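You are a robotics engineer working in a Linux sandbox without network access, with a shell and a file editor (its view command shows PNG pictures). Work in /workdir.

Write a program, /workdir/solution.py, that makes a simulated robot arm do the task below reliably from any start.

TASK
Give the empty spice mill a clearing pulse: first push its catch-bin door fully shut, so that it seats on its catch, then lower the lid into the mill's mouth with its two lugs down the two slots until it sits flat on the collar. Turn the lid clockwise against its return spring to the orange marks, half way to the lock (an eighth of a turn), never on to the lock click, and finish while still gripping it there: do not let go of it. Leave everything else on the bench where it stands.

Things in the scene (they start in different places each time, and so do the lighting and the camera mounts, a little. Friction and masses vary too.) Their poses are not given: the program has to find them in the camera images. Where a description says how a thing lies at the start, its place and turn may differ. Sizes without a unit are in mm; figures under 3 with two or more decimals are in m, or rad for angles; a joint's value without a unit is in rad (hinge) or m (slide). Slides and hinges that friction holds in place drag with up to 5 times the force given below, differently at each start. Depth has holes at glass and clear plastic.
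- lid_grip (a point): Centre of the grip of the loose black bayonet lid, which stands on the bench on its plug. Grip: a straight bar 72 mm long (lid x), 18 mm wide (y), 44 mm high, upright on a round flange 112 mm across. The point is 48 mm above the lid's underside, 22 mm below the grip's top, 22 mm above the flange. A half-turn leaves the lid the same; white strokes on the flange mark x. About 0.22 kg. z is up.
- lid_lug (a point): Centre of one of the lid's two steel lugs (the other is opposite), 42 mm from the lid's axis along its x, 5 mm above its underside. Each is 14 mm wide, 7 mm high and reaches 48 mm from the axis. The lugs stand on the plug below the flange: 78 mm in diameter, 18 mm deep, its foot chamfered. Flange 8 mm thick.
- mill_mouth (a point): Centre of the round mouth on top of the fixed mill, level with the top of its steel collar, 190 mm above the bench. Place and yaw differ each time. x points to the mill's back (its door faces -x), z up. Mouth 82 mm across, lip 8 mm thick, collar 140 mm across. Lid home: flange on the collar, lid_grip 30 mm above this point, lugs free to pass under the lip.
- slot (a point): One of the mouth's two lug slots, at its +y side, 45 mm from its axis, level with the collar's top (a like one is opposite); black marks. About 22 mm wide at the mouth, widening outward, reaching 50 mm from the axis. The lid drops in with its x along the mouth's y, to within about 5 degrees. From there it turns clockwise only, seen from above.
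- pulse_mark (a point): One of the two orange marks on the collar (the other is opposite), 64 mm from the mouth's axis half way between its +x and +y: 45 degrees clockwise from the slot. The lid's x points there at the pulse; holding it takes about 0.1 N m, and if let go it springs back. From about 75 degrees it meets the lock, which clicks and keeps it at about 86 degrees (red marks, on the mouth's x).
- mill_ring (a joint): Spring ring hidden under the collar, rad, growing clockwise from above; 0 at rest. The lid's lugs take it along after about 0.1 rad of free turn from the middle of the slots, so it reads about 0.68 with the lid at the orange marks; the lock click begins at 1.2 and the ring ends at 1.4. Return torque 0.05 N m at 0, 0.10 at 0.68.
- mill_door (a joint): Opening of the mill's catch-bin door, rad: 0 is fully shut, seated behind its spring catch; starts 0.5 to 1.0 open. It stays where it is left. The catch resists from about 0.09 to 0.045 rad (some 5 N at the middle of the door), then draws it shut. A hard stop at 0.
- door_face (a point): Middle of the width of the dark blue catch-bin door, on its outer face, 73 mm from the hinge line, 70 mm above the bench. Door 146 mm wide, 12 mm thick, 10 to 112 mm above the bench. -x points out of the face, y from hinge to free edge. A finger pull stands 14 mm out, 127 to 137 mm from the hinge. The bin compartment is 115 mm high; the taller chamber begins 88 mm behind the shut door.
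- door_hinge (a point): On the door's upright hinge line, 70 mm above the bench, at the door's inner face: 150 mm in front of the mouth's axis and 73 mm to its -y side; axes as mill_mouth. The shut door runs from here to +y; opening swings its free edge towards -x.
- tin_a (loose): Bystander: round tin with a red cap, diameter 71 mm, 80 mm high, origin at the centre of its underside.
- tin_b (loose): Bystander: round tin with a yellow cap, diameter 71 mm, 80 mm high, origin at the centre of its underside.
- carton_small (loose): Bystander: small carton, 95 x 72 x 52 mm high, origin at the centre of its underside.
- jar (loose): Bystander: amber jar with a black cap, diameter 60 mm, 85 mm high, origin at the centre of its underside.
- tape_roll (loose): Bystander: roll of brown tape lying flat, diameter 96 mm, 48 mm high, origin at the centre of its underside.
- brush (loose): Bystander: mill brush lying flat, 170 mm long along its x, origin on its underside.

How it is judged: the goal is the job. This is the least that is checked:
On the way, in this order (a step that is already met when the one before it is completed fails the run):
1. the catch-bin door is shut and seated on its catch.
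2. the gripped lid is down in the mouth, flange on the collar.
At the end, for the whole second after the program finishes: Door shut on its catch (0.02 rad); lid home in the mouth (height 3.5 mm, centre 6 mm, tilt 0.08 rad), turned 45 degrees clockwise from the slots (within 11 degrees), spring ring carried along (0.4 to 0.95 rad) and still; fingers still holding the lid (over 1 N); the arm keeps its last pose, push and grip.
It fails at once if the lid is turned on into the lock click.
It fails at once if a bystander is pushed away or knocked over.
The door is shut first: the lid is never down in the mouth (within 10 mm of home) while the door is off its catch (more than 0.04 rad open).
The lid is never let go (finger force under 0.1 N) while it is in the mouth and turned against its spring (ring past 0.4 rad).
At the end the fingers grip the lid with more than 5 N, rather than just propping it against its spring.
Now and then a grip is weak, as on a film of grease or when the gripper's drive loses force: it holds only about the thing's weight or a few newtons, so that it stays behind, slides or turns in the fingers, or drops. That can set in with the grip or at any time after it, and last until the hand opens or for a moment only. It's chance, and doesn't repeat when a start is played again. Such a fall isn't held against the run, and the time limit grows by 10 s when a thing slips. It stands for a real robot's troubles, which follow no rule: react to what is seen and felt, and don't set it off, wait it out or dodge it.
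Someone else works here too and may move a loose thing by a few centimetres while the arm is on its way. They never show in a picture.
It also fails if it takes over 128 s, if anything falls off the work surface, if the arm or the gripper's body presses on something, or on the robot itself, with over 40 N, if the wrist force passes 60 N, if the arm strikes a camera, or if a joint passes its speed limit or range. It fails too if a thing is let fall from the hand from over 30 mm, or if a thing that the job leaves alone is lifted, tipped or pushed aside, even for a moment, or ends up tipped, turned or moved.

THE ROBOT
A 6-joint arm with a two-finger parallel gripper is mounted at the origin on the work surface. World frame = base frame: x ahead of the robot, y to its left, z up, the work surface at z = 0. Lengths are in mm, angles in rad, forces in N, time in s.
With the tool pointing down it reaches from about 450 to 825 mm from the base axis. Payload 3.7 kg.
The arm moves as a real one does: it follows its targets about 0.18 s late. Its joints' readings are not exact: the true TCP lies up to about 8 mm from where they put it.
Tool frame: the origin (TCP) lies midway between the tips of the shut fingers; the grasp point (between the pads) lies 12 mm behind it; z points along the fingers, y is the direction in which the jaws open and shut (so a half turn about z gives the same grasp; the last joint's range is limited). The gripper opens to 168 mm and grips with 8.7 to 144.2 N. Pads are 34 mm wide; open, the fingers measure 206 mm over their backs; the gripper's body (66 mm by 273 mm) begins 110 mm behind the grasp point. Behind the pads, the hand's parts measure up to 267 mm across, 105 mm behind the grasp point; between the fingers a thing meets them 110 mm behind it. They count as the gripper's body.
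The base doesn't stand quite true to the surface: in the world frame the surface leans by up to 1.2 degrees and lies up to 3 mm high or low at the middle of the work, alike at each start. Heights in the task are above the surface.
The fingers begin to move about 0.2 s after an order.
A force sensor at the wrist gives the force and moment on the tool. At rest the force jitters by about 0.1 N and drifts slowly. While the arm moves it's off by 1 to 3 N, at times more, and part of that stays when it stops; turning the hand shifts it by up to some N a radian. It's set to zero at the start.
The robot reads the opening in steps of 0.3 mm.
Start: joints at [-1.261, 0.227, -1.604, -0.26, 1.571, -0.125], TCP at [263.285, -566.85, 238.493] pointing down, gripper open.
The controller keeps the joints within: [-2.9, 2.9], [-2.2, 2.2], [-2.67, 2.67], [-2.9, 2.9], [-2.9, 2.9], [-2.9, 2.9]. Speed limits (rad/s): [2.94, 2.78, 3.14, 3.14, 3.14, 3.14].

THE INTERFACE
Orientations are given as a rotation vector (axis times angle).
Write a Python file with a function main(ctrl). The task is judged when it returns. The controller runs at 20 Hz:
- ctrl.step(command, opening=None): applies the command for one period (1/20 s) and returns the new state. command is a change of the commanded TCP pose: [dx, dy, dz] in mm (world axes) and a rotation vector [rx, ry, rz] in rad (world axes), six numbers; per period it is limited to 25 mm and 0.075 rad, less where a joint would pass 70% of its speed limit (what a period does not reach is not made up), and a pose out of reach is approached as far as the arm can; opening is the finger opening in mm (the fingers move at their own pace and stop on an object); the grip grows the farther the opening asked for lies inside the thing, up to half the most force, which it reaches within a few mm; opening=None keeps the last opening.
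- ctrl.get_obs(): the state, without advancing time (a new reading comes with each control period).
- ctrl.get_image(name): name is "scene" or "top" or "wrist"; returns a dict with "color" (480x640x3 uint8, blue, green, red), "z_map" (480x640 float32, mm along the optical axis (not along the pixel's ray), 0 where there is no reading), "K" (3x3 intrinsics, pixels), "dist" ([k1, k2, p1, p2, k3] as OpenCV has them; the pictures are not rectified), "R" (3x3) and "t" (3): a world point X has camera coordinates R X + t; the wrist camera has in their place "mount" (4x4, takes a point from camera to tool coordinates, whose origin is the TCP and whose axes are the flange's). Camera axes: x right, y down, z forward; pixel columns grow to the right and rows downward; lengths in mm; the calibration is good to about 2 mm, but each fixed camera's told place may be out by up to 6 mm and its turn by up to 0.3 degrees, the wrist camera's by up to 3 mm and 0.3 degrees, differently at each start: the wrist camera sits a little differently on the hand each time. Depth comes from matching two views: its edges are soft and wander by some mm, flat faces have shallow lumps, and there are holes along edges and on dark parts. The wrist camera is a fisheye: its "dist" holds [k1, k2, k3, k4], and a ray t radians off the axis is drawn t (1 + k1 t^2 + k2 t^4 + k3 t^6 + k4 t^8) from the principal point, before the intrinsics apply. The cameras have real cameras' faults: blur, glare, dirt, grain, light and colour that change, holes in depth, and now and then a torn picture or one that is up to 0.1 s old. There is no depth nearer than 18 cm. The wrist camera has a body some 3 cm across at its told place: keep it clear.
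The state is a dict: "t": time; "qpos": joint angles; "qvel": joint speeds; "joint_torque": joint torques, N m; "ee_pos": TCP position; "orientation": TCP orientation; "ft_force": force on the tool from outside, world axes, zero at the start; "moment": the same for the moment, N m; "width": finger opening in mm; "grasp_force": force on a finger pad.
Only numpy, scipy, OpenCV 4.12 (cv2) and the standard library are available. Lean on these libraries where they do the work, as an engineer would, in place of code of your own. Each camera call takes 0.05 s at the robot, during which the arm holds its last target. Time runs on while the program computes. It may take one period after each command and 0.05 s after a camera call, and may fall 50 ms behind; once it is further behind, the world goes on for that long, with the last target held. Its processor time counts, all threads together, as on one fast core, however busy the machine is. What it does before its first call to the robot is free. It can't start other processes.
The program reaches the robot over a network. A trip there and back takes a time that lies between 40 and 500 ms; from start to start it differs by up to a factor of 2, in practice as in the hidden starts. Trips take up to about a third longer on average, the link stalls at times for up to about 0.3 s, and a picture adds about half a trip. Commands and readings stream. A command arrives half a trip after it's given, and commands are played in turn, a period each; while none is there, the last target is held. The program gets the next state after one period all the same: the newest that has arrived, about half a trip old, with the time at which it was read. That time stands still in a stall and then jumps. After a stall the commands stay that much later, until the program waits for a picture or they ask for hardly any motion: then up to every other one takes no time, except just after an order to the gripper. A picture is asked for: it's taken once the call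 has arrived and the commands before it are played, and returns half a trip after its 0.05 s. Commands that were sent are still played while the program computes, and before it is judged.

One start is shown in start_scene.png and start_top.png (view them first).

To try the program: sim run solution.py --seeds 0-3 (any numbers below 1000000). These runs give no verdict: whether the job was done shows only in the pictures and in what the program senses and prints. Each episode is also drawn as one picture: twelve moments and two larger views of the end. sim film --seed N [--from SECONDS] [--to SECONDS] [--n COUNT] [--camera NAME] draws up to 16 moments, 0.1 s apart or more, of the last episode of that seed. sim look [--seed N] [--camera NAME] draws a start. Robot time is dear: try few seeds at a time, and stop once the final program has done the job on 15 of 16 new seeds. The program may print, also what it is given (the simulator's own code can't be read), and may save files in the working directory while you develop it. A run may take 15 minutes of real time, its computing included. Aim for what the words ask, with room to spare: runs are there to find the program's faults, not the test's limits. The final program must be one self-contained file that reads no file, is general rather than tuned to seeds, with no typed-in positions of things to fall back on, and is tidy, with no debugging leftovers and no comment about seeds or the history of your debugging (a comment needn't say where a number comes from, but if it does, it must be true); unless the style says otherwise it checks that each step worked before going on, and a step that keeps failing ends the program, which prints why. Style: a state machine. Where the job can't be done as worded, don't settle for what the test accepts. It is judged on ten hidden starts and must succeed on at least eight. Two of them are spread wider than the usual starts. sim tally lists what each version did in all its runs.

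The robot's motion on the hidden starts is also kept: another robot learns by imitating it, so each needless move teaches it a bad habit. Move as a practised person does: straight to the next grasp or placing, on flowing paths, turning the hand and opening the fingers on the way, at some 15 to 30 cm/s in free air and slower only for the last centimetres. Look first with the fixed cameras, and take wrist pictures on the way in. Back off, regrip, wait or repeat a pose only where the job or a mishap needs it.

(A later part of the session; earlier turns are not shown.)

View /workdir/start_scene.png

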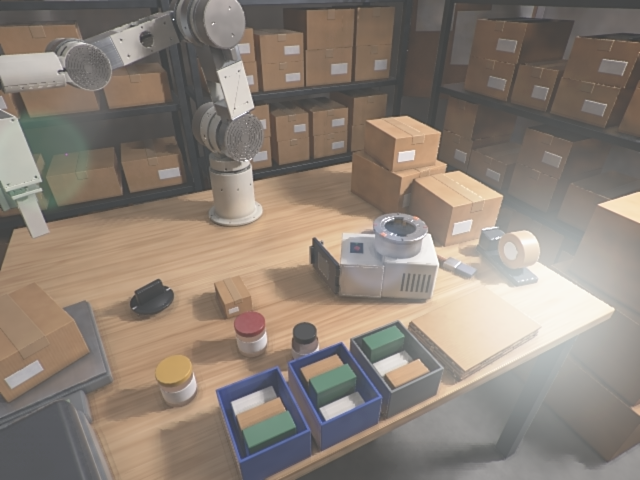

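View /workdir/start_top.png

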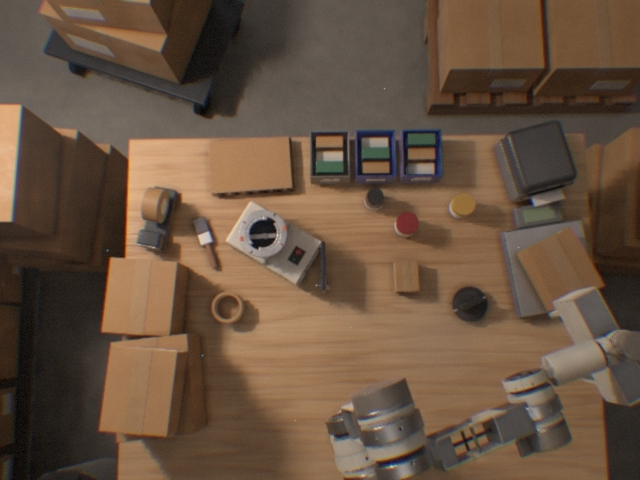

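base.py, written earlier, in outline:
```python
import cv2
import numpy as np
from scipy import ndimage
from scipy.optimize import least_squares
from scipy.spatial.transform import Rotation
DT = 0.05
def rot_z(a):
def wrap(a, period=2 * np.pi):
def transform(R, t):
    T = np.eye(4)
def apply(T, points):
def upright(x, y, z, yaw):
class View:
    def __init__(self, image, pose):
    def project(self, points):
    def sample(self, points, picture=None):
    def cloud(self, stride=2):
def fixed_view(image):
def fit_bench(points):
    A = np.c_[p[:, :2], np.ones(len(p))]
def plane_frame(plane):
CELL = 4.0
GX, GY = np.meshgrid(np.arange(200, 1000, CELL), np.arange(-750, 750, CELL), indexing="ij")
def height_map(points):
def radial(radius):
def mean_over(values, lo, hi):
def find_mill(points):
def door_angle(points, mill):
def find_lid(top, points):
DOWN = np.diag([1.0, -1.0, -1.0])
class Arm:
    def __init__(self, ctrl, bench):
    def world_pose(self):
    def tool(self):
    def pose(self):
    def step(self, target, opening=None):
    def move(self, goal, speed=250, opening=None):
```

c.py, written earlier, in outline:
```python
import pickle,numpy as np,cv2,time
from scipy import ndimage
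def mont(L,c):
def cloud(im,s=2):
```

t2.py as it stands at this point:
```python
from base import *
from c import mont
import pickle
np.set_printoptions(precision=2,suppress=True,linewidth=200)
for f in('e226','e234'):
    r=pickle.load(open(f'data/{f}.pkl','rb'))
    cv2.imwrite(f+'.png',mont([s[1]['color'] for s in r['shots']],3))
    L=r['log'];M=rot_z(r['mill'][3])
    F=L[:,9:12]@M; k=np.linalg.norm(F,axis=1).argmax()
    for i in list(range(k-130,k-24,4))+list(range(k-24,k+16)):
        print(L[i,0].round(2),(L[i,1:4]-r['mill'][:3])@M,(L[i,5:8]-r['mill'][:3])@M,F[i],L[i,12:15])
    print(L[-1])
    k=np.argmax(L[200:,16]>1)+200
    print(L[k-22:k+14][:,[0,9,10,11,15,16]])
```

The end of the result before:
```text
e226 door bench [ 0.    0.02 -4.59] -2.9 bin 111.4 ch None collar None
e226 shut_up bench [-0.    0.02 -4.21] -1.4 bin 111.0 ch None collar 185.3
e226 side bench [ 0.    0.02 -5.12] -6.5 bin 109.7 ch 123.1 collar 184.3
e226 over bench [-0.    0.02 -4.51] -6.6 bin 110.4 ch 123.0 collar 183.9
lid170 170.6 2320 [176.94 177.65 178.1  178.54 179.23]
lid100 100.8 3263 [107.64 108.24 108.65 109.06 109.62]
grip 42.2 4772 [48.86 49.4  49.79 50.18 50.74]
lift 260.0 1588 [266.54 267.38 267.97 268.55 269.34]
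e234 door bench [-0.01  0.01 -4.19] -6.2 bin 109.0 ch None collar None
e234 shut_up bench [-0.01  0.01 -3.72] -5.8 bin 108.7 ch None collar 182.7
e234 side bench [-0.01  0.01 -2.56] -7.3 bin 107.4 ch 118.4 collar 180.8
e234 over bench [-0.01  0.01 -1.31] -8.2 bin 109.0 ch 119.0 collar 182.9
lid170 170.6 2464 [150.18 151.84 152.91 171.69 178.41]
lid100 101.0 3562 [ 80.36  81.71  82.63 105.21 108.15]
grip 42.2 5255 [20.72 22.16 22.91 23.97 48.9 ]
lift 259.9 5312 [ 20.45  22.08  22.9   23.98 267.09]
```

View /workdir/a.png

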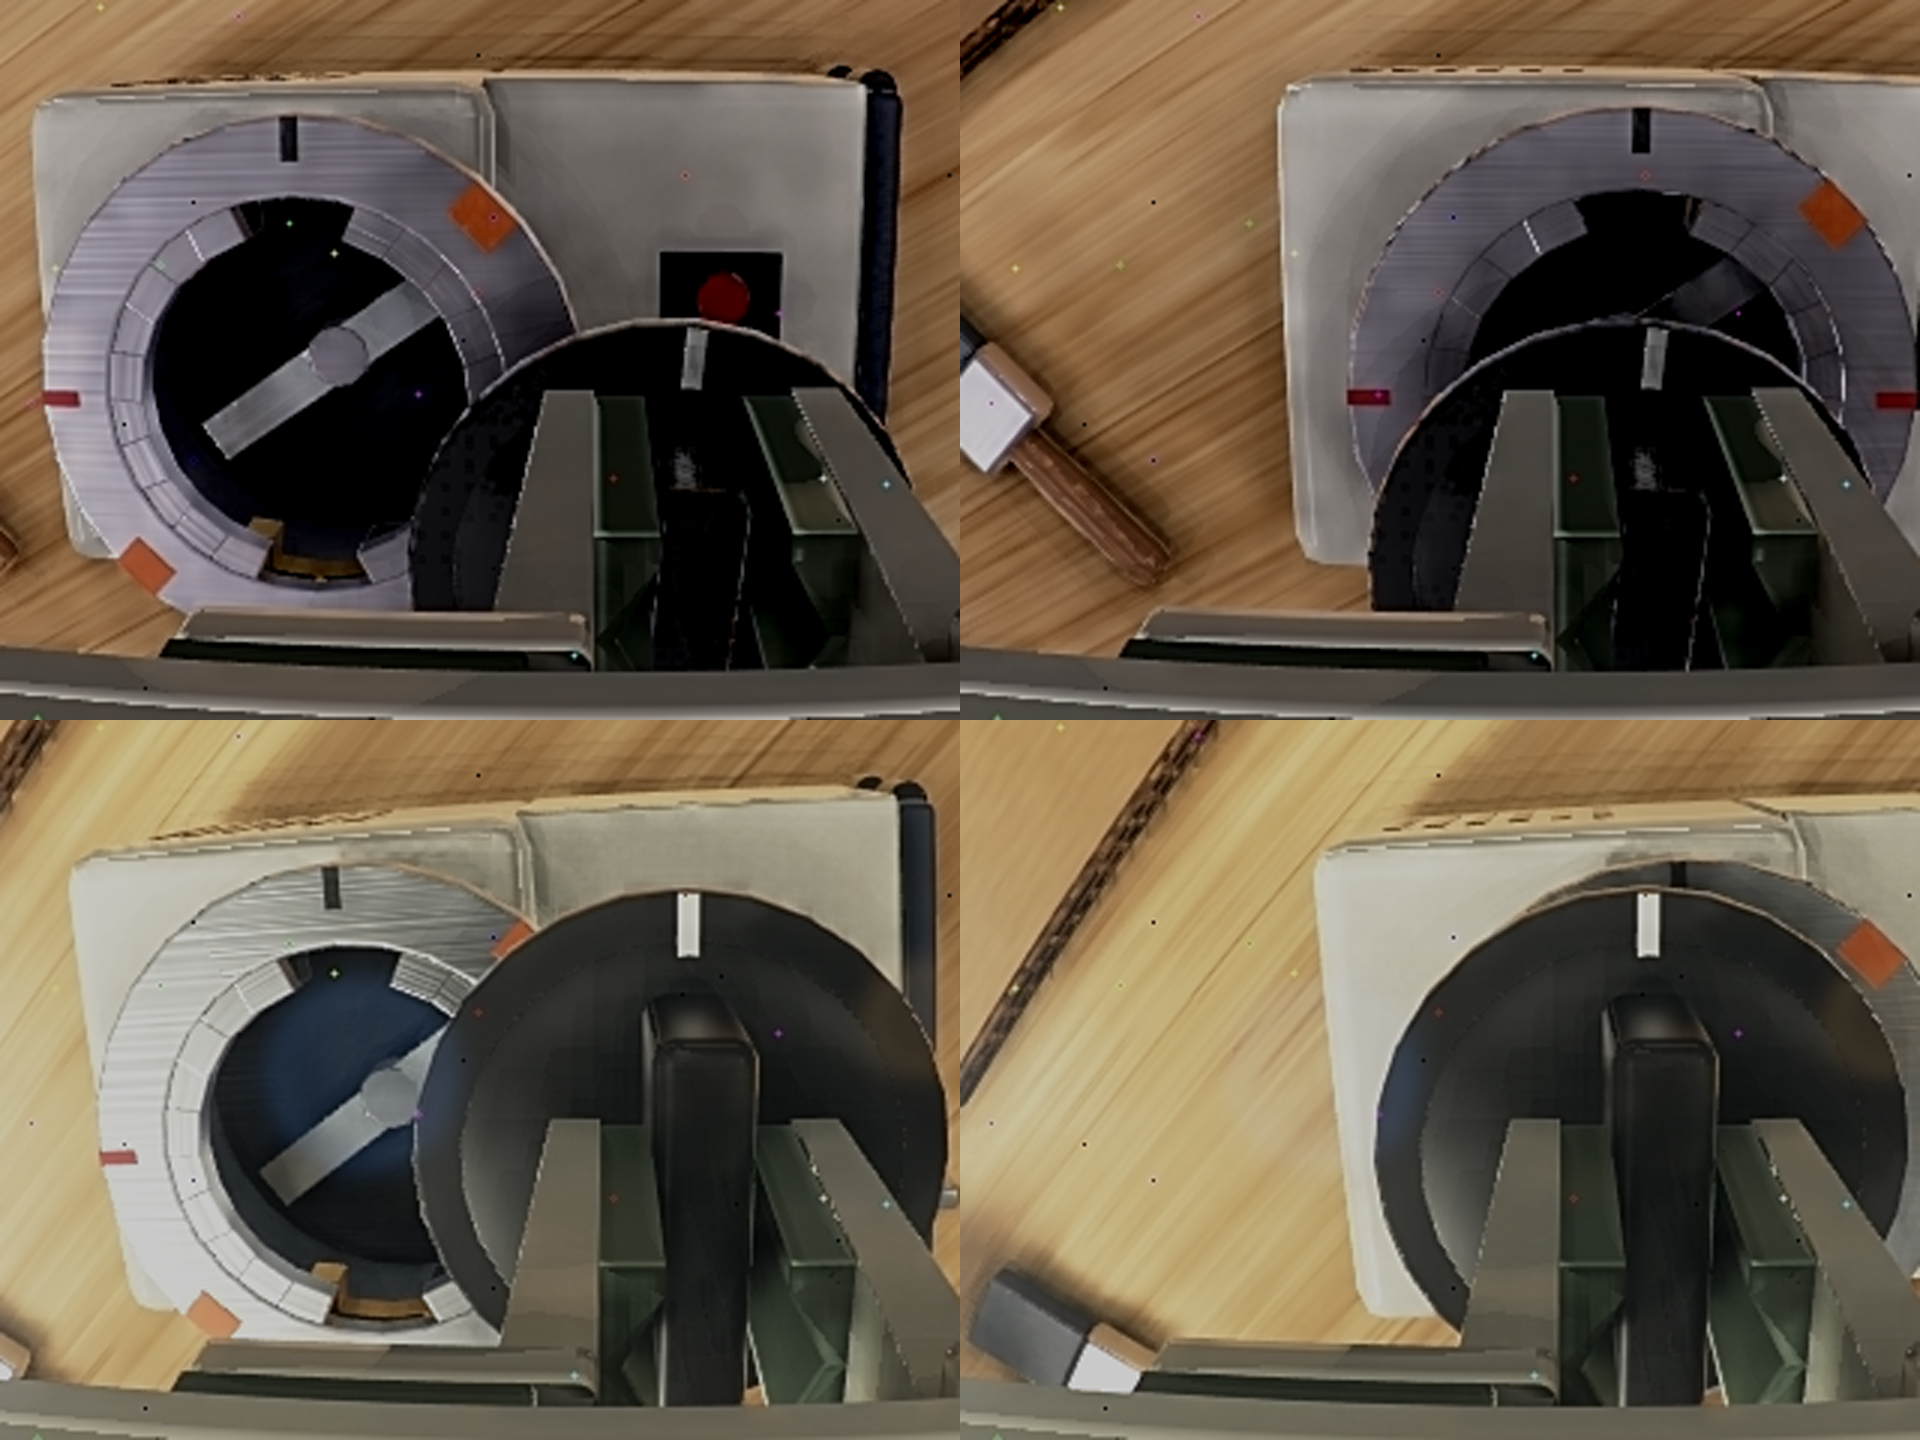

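```bash
cd /workdir; cat > fit.py <<'E'
from base import *
BLUE, RED, GREY = np.array([1.0, 0, 0]), np.array([0, 0.3, 0.7]), np.full(3, 1 / 3)

def line(a, b, z, rise, spacing=4.0):
    a, b = np.array(a, float), np.array(b, float)
    length = np.linalg.norm(b - a)
    n = max(1, round(length / spacing))
    xy = a + np.outer((np.arange(n) + 0.5) / n, b - a)
    dx, dy = (b - a) / length
    return np.hstack([xy, np.tile([z, dy, -dx, 0, *rise], (n, 1))])

def arc(radius, z, rise, start=0, stop=360, spacing=4.0):
    a = np.radians(np.linspace(start, stop, round(np.radians(stop - start) * radius / spacing)+1)[:-1])
    normal = np.c_[np.cos(a), np.sin(a), 0 * a]
    return np.hstack([radius * normal + (0, 0, z), normal, np.tile(rise, (len(a), 1))])

def patch(x0, x1, y0, y1, z, rise, spacing=4.0):
    corners = [(x0, y0), (x1, y0), (x1, y1), (x0, y1)]
    return np.vstack([line(corners[k - 1], corners[k], z, rise, spacing) for k in range(4)])

def turned(edges, *degrees):
    return np.vstack([np.hstack([edges[:, :3] @ R.T, edges[:, 3:6] @ R.T, edges[:, 6:]]) for R in map(rot_z, np.radians(degrees))])

def edge_strength(view, edges, pose, offsets):
    T = upright(*pose)
    points, normals = apply(T, edges[:, :3]), edges[:, 3:6] @ T[:3, :3].T
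    colour = view.sample(points[:, None] + offsets[:, None] * normals[:, None], view.clean).astype(np.float32)
    level = (colour * edges[:, None, 6:]).sum(2)
    slope = ndimage.gaussian_filter1d(level, 1.5, axis=1, order=1, mode="nearest")
    return 3.8*slope / (abs(level).mean(1, keepdims=True) + 15), points, normals

def search(view, edges, pose, reach, turn, step):
    shifts = np.arange(-reach, reach + step / 2, step)
    lever = edges[:, 0] * edges[:, 4] - edges[:, 1] * edges[:, 3]
    span = 1.5 * reach + turn * abs(lever).max() + 3 * step
    offsets = np.arange(-span, span, step / 2)
    strength, _, normals = edge_strength(view, edges, pose, offsets)
    strength = ndimage.maximum_filter1d(np.tanh(strength / 0.4), 3, axis=1)
    turns = np.linspace(-turn, turn, 2 * int(turn * abs(lever).max() / step) + 1) if turn else [0]
    moves = np.stack(np.meshgrid(shifts, shifts, turns), -1).reshape(-1, 3)
    along = (moves @ np.c_[normals[:, :2], lever].T + span) / (step / 2)
    score = strength[np.arange(len(edges)), (along + 0.5).astype(np.int32)].mean(1)
    dx, dy, dyaw = moves[score.argmax()]
    return pose + (dx, dy, 0, dyaw)

def refine(view, edges, pose, windows, step, z_give):
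    start, eye = np.array(pose), view.pose[:3, 3]
    for window in windows:
        offsets = np.arange(-window - 4 * step, window + 4.5 * step, step)
        strength, points, normals = edge_strength(view, edges, pose, offsets)
        k = strength[:, 4:-4].argmax(1) + 4
        before, peak, after = (strength[np.arange(len(k)), k + j] for j in (-1, 0, 1))
        found = (peak > 0.06) & (peak >= before) & (peak >= after)
        if found.sum() < 10:
            return start, 0.0
        offset = offsets[k] + step * (after - before) / (2 * np.maximum(2 * peak - before - after, 1e-6))
        rays = (points + offset[:, None] * normals - eye)[found]
        model, weight = edges[found], np.sqrt(np.minimum(peak[found] / 0.3, 1))

        def misses(p):
            hit = eye + rays * ((p[2] + model[:, 2] - eye[2]) / rays[:, 2])[:, None]
            return (((hit - p[:3]) @ rot_z(p[3]) - model[:, :3]) * model[:, 3:6]).sum(1)

        pose = least_squares(lambda p: np.r_[weight * misses(p), step * (p[2:] - start[2:]) / (z_give, 0.3)], pose,
                             loss="cauchy", f_scale=max(step, window / 4), x_scale=(1, 1, 3, 0.02), max_nfev=12).x
    view.res=(model,misses(pose))
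    return pose, (abs(misses(pose)) < 2.5 * step).sum() / len(edges)

def in_sight(view, edges, pose, tool, width, lid=None):
    points = apply(upright(*pose), edges[:, :3])
    uv = view.project(points)
    seen = (uv > 4).all(1) & (uv < (636, 476)).all(1)
    to_tool = np.linalg.inv(tool)
    eye, p = apply(to_tool, view.pose[:3, 3]), apply(to_tool, points)
    for z in np.linspace(-105, 0, 15):
        x, y, _ = (eye + (p - eye) * ((z - eye[2]) / (p[:, 2:] - eye[2]))).T
        seen &= (x > 20) | (abs(y) < width / 2 - 3) | (abs(y) > width / 2 + 23)
        if z == -105:
            seen &= x > 36
    if lid is not None:
        eye = view.pose[:3, 3]
        hit = eye + (points - eye) * ((lid[2] + 26 - eye[2]) / (points[:, 2:] - eye[2]))
        seen &= np.hypot(*(hit[:, :2] - lid[:2]).T) > 60
    return edges[seen]

def rect(view,pose,z,x0,x1,y0,y1,s,edges=None):
    gx,gy=np.meshgrid(np.arange(x0,x1,1/s),np.arange(y1,y0,-1/s))
    im=view.sample(apply(upright(*pose),np.dstack([gx,gy,0*gx+z])))
    im=(255*(im/255.)**.7).astype(np.uint8)
    for x in range(x0//10*10,x1,10):
        for y in range(y0//10*10,y1,10): cv2.circle(im,(int((x-x0)*s),int((y1-y)*s)),1 if x%50 or y%50 else 3,(255,255,0),-1)
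    if edges is not None:
        for e in edges:
            if abs(e[2]-z)<1: cv2.circle(im,(int((e[0]-x0)*s),int((y1-e[1])*s)),2,(0,255,0),-1)
    return im
E
cat > t4.py <<'E'
from fit import *
from c import mont
import pickle
np.set_printoptions(precision=3,suppress=True,linewidth=200)
COL=np.vstack([turned(patch(58,70,-6,6,190,BLUE,2),45,225),turned(patch(58,69,-2,2,190,BLUE,2),0,90,180,270),turned(arc(50,190,BLUE,-13,13,2),90,270),arc(70,190,BLUE)])
LID=np.vstack([arc(56,26,RED,spacing=3),turned(patch(41,55,-2,2,26,-GREY,2),0,180)])
L=[];L2=[];L3=[]
for f in('e226','e234'):
    r=pickle.load(open(f'data/{f}.pkl','rb'))
    S={n:(View(im,T@im['mount']),T) for n,im,T in r['shots']}
    for n,(v,T) in S.items():
        v.clean=cv2.medianBlur(v.color,3)
        p=v.cloud(3); c=fit_bench(p); print(n,c[:2]*57.3,c@[*T[:2,3],1])
    for n in ('lid170','lid100','lid42','grip'):
        v,T=S[n];p=r['lid']+(0,0,-6,0);w=70 if n!='grip' else 18
        p=search(v,in_sight(v,LID,p,T,w),p,30,0,2);p=search(v,in_sight(v,LID,p,T,w),p,8,.3,1)
        p,q=refine(v,in_sight(v,LID,p,T,w),p,(3,2,1.5),.4,5);print(n,p,q)
        if n in('lid100','grip'):L3.append(rect(v,p,26,-70,70,-70,70,5,LID))
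    lid=p-np.r_[T[:3,3],np.arctan2(T[1,0],T[0,0])]
    for n in('over','side'):
        v,T=S[n];p=r['mill']+(0,0,-6,0);l=lid+np.r_[T[:3,3],0]
        p=search(v,in_sight(v,COL,p,T,18),p,24,.1,1.5);p=search(v,in_sight(v,COL,p,T,18),p,5,.06,1)
        p,q=refine(v,in_sight(v,COL,p,T,18),p,(3,2,1.5),.4,5);print(n,p,q)
    L.append(rect(v,p,190,-80,80,-80,80,6,COL))
    L2+=[rect(S[n][0],p,115,-190,-50,-90,90,4) for n in('door','shut_up')]
    L2.append(rect(S['over'][0],p,128,-40,100,-90,90,4))
cv2.imwrite('a.png',mont(L,2));cv2.imwrite('b.png',mont(L2,3));cv2.imwrite('c.png',mont(L3,2))
E
python3 t4.py
```

View /workdir/a.png

View /workdir/b.png

View /workdir/c.png

```text
door [-0.916  0.619] -4.836887078210588
shut [-1.03   0.538] -4.571507923567847
shut_up [-0.961  0.542] -4.129777296731351
lid170 [-0.624  0.789] -6.732459114138907
lid100 [-0.598  0.766] -7.062140980661514
lid42 [-0.628  0.787] -7.100772365177186
grip [-0.612  0.781] -6.855692930411846
lift [-0.647  0.743] -7.136751797121806
side [-0.895  0.524] -4.937231321628617
over [-0.93   0.451] -5.167266363361353
lid170 [ 661.205 -124.329  -11.505    2.335] 0.9176470588235294
lid100 [ 667.604 -125.666    8.656    2.27 ] 0.7183098591549296
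lid42 [ 660.749 -125.206  -12.958    2.332] 0.9347826086956522
grip [ 656.772 -129.084  -11.764    2.29 ] 0.9180327868852459
over [554.419 227.852  -6.413   1.037] 0.7171052631578947
side [554.069 229.08   -5.438   1.033] 0.6220472440944882
door [-0.622  0.206] -6.223558106284977
shut [-0.736  0.061] -5.9361606524761745
shut_up [-0.675  0.068] -5.956763725624375
lid170 [-0.67   0.219] -7.4714858152761865
lid100 [-0.618  0.185] -6.806919927125713
lid42 [-0.627  0.17 ] -6.513895008142374
grip [-0.578  0.174] -6.385238135424331
lift [-0.591  0.193] -6.734886134641918
side [-0.938 -0.068] -7.7042605802597
over [-0.93  -0.136] -8.135157489529124
lid170 [616.665 -92.503 -10.562  -2.565] 0.8758169934640523
lid100 [616.66  -93.019 -10.197  -2.564] 0.9259259259259259
lid42 [616.698 -93.809 -11.639  -2.561] 0.9538461538461539
grip [614.462 -83.52   -9.612  -2.747] 0.9534883720930233
over [564.249 234.734  -7.841   0.787] 0.4966442953020134
side [564.51  234.736  -9.628   0.79 ] 0.5403225806451613
```

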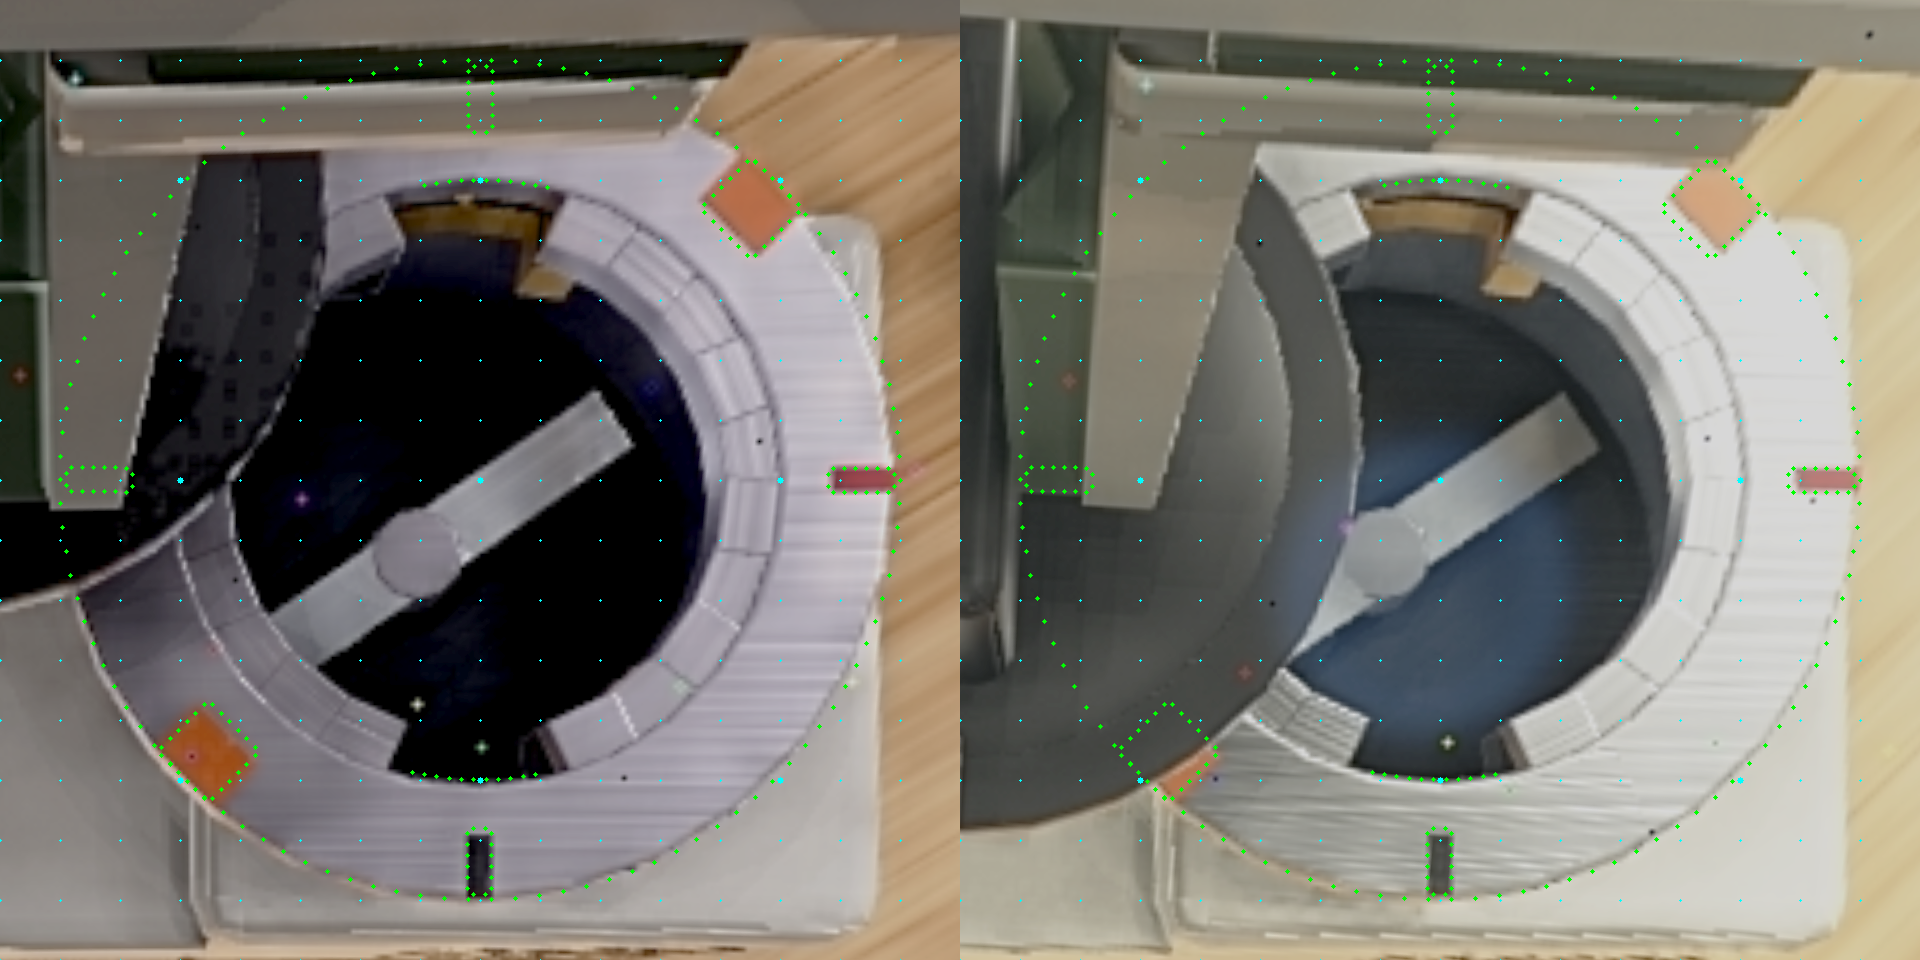

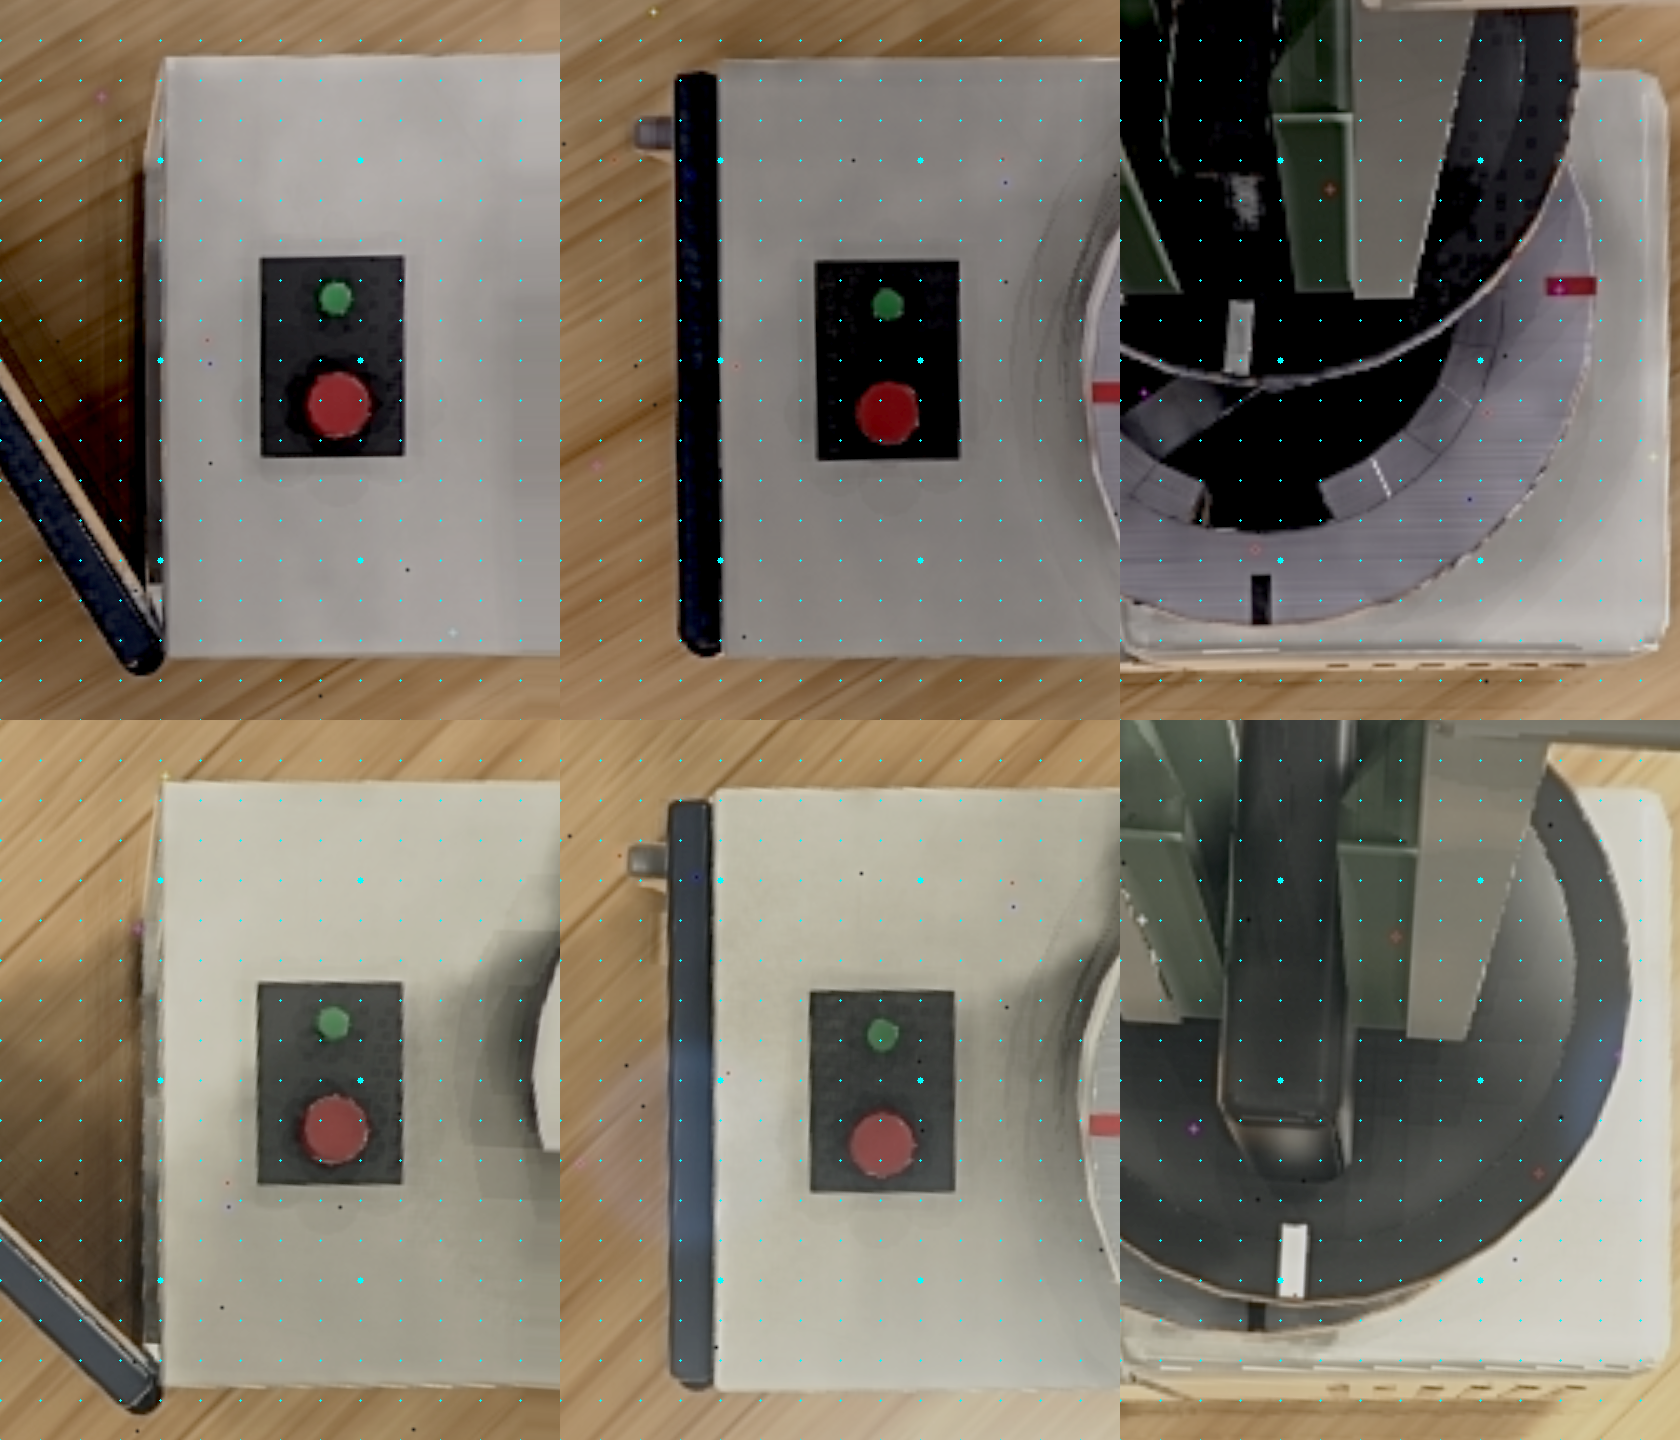

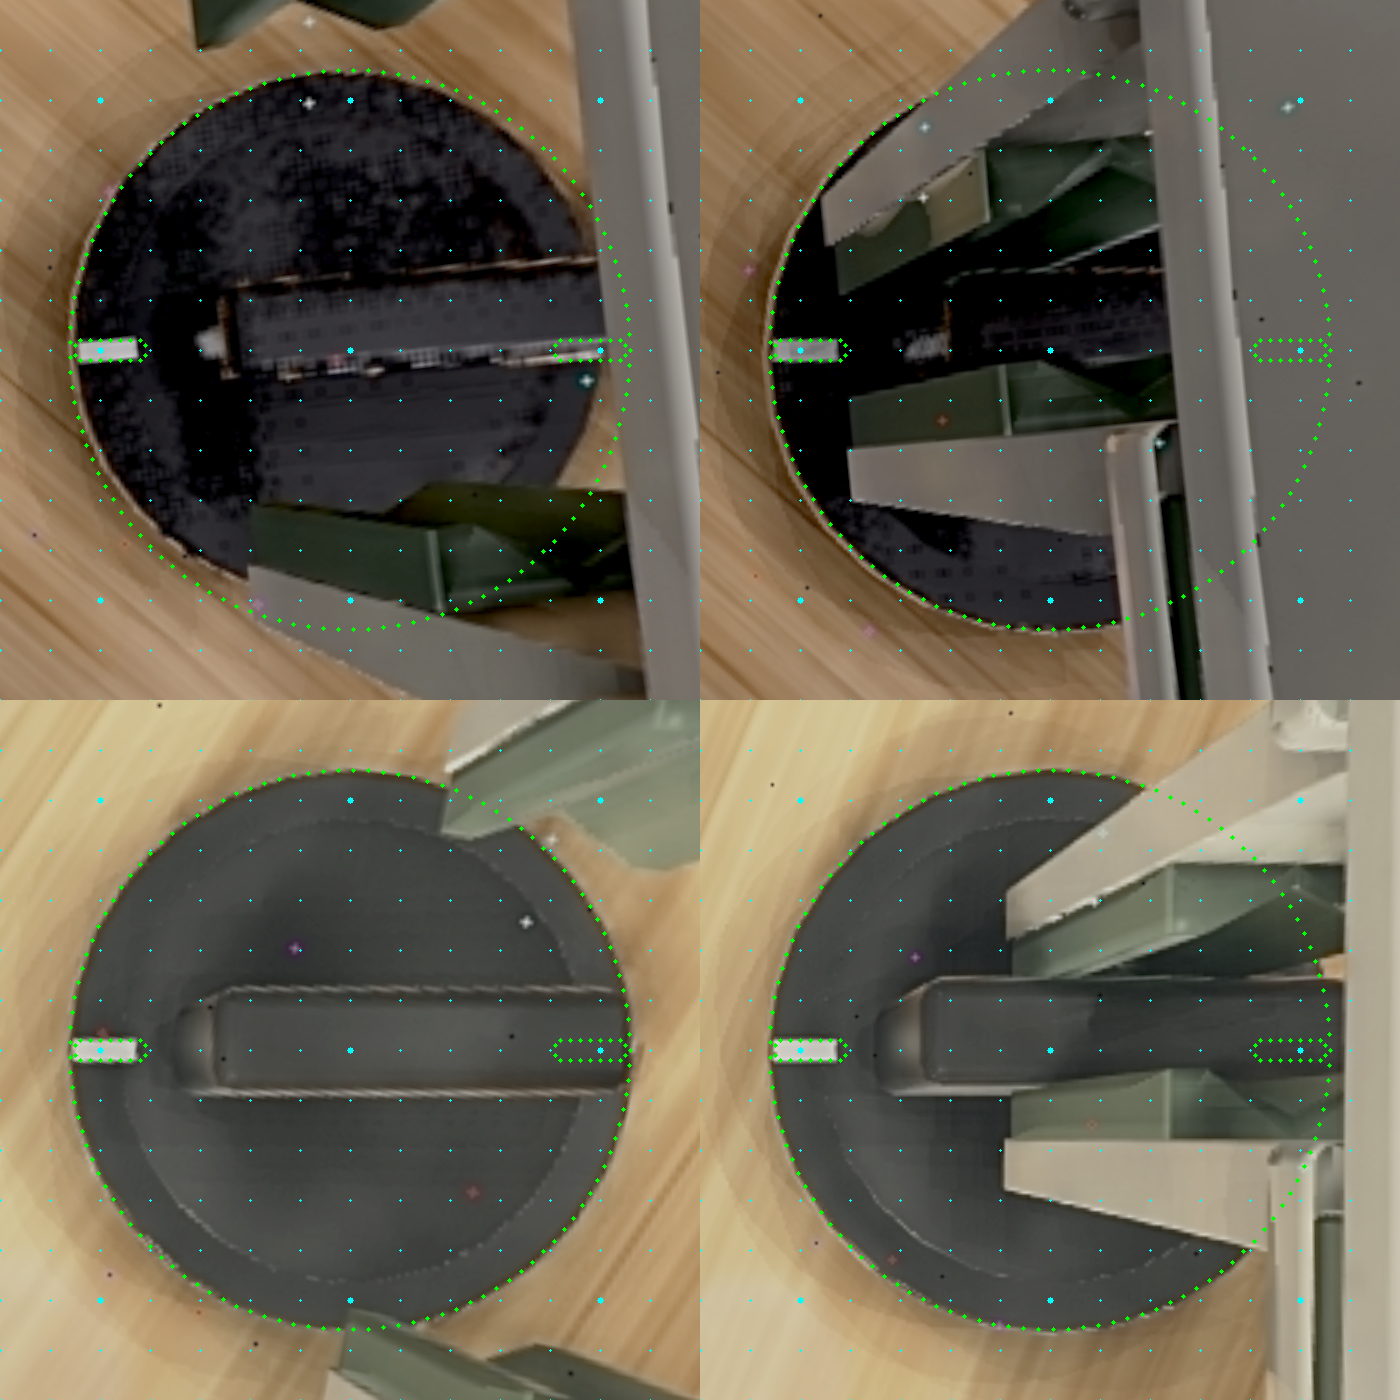

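```bash
cd /workdir; cat > t5.py <<'E'
from base import *
import pickle
np.set_printoptions(precision=2,suppress=True,linewidth=200)
for f,tm in(('e226',6.2),('e234',16.7)):
    r=pickle.load(open(f'data/{f}.pkl','rb'));L=r['log']
    k=np.searchsorted(L[:,0],tm);print(L[k,5:8],r['lid'],np.linalg.norm(L[k,5:8]-r['lid'][:3]-(0,0,48)))
    print('dist',[(round(float(l[0]),1),int(np.linalg.norm(l[5:8]-r['lid'][:3]-(0,0,48)))) for l in L[:k+20:10]])
k=np.argmax((L[:,16]>30)&(L[:,0]>18))
print(L[k-32:k+8][:,[0,3,7,9,10,11,15,16]])
print(L[-16:][:,[0,1,2,3,5,6,7,9,10,11]])
E
python3 t5.py
```

```text
[464.88  -7.56 149.38] [ 680.   -154.      0.      2.38] 279.2792142352873
dist [(1.2, 617), (1.7, 616), (2.2, 579), (2.7, 499), (3.2, 407), (3.7, 333), (4.2, 300), (4.7, 301), (5.8, 302), (6.2, 279), (6.8, 268)]
[560.76 -29.75 177.52] [616.   -82.     0.    -2.75] 150.1943519384449
dist [(1.1, 629), (1.6, 628), (2.1, 587), (2.6, 490), (3.1, 384), (3.6, 296), (4.1, 256), (4.6, 252), (5.6, 253), (6.1, 225), (6.6, 210), (7.1, 230), (7.6, 247), (8.1, 263), (8.6, 272), (9.1, 271), (9.6, 271), (10.1, 271), (10.6, 271), (11.1, 271), (11.5, 271), (12.1, 270), (12.6, 270), (13.1, 271), (14.0, 273), (14.5, 297), (15.6, 308), (16.1, 267), (16.6, 176), (17.1, 122), (18.0, 122)]
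[[19.62 59.82 96.53 -0.16 -0.25  0.38 70.    0.  ]
 [19.66 55.7  94.84  0.4   0.01  0.56 70.    0.  ]
 [19.71 51.94 91.76  0.12 -0.65  0.25 70.    0.  ]
 [19.76 48.63 88.6   0.01 -0.23 -0.13 70.    0.  ]
 [19.81 45.88 85.82 -0.2   0.23  0.03 70.    0.  ]
 [19.9  43.79 80.22 -0.54  0.5   0.43 70.    0.  ]
 [19.94 42.47 76.99  0.33  0.52  0.22 70.    0.  ]
 [20.01 42.   71.07 -0.34 -0.92  0.23 70.    0.  ]
 [20.06 42.   66.38 -0.39  0.    0.13 70.    0.  ]
 [20.11 42.   61.78 -0.18  0.16 -0.31 70.    0.  ]
 [20.16 42.   57.46 -0.07  0.11 -0.17 70.    0.  ]
 [20.2  42.   54.17 -0.01  0.58 -0.57 70.    0.  ]
 [20.25 42.   50.66  0.38  0.15 -0.67 70.    0.  ]
 [20.27 42.   49.61 -0.    0.52 -0.87 70.    0.  ]
 [20.32 42.   46.84  0.01 -0.1  -0.23 70.    0.  ]
 [20.35 42.   45.35  0.08 -0.48 -0.76 70.    0.  ]
 [20.89 42.   42.57 -0.08 -0.15 -0.14 70.    0.  ]
 [20.91 42.   42.52 -0.15 -0.12 -0.01 70.    0.  ]
 [20.96 42.   42.4   0.11 -0.19 -0.02 70.    0.  ]
 [21.03 42.   42.27  0.07  0.22 -0.19 70.    0.  ]
 [21.07 42.   42.23  0.15  0.25 -0.09 70.    0.  ]
 [21.1  42.   42.22  0.23  0.32 -0.18 70.    0.  ]
 [21.15 42.   42.19 -0.02  0.07 -0.22 70.    0.  ]
 [21.22 42.   42.18  0.03  0.45 -0.11 70.    0.  ]
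 [21.27 42.   42.17 -0.04  0.24 -0.1  70.    0.  ]
 [21.32 42.   42.16  0.09  0.12 -0.12 69.38  0.  ]
 [21.39 42.   42.16 -0.06  0.18 -0.16 62.63  0.  ]
 [21.43 42.   42.15  0.1   0.21 -0.23 56.8   0.  ]
 [21.46 42.   42.15  0.11  0.15 -0.15 53.11  0.  ]
 [21.51 42.   42.14  0.04  0.19 -0.25 45.44  0.  ]
 [21.57 42.   42.18 -0.   -1.17  0.01 35.3   0.18]
 [21.64 42.   42.18  0.4  -0.56  0.53 24.87  0.3 ]
 [21.69 42.   42.21 -3.21  0.69  7.44 17.81 72.93]
 [21.73 42.   42.24 -0.37 -0.24  2.37 17.81 71.72]
 [21.77 42.   42.25 -0.79  0.02  2.42 17.81 71.72]
 [21.84 42.   42.24 -0.6  -0.28  2.41 17.81 71.72]
 [21.88 42.   42.24 -0.76 -0.29  2.61 17.81 71.72]
 [21.93 42.   42.25 -0.82 -0.1   2.35 17.81 71.72]
 [21.98 42.   42.25 -0.69 -0.19  2.53 17.81 71.72]
 [22.03 42.   42.24 -0.68 -0.09  2.4  17.81 71.72]]
[[ 28.01 546.71 200.42 250.   517.18 173.55 250.13   0.14  -0.29  -2.22]
 [ 28.07 554.41 207.36 250.   517.17 173.63 250.13   0.02  -0.73  -2.  ]
 [ 28.12 561.93 214.13 250.   517.4  174.01 250.18  -1.27  -1.29  -2.83]
 [ 28.18 568.9  220.4  250.   519.33 175.55 250.89  -1.08  -1.37  -2.35]
 [ 28.22 574.96 225.86 250.   521.59 177.39 251.36  -0.47  -1.54  -1.51]
 [ 28.25 579.74 230.16 250.   523.64 179.14 251.47  -0.42  -1.75  -2.47]
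 [ 28.3  582.87 232.99 250.   527.53 182.52 251.53  -1.57  -1.62  -2.42]
 [ 28.36 584.   234.   250.   533.7  187.82 251.75  -0.88  -1.6   -1.31]
 [ 28.36 584.   234.   250.   533.7  187.82 251.75  -0.88  -1.6   -1.31]
 [ 28.46 584.   234.   250.   546.74 199.54 251.55   0.61  -0.51  -2.03]
 [ 28.49 584.   234.   250.   551.38 203.84 251.23  -0.16   0.7   -2.27]
 [ 28.54 584.   234.   250.   558.29 210.33 250.6    0.92   0.88  -1.78]
 [ 28.6  584.   234.   250.   565.89 217.51 249.72   1.12   0.76  -2.65]
 [ 28.65 584.   234.   250.   571.51 222.9  248.88   1.88   0.48  -2.26]
 [ 28.72 584.   234.   250.   577.2  228.43 247.81   2.64   0.75  -2.61]
 [ 28.76 584.   234.   250.   579.58 230.79 247.3    1.56   1.59  -2.86]]
```

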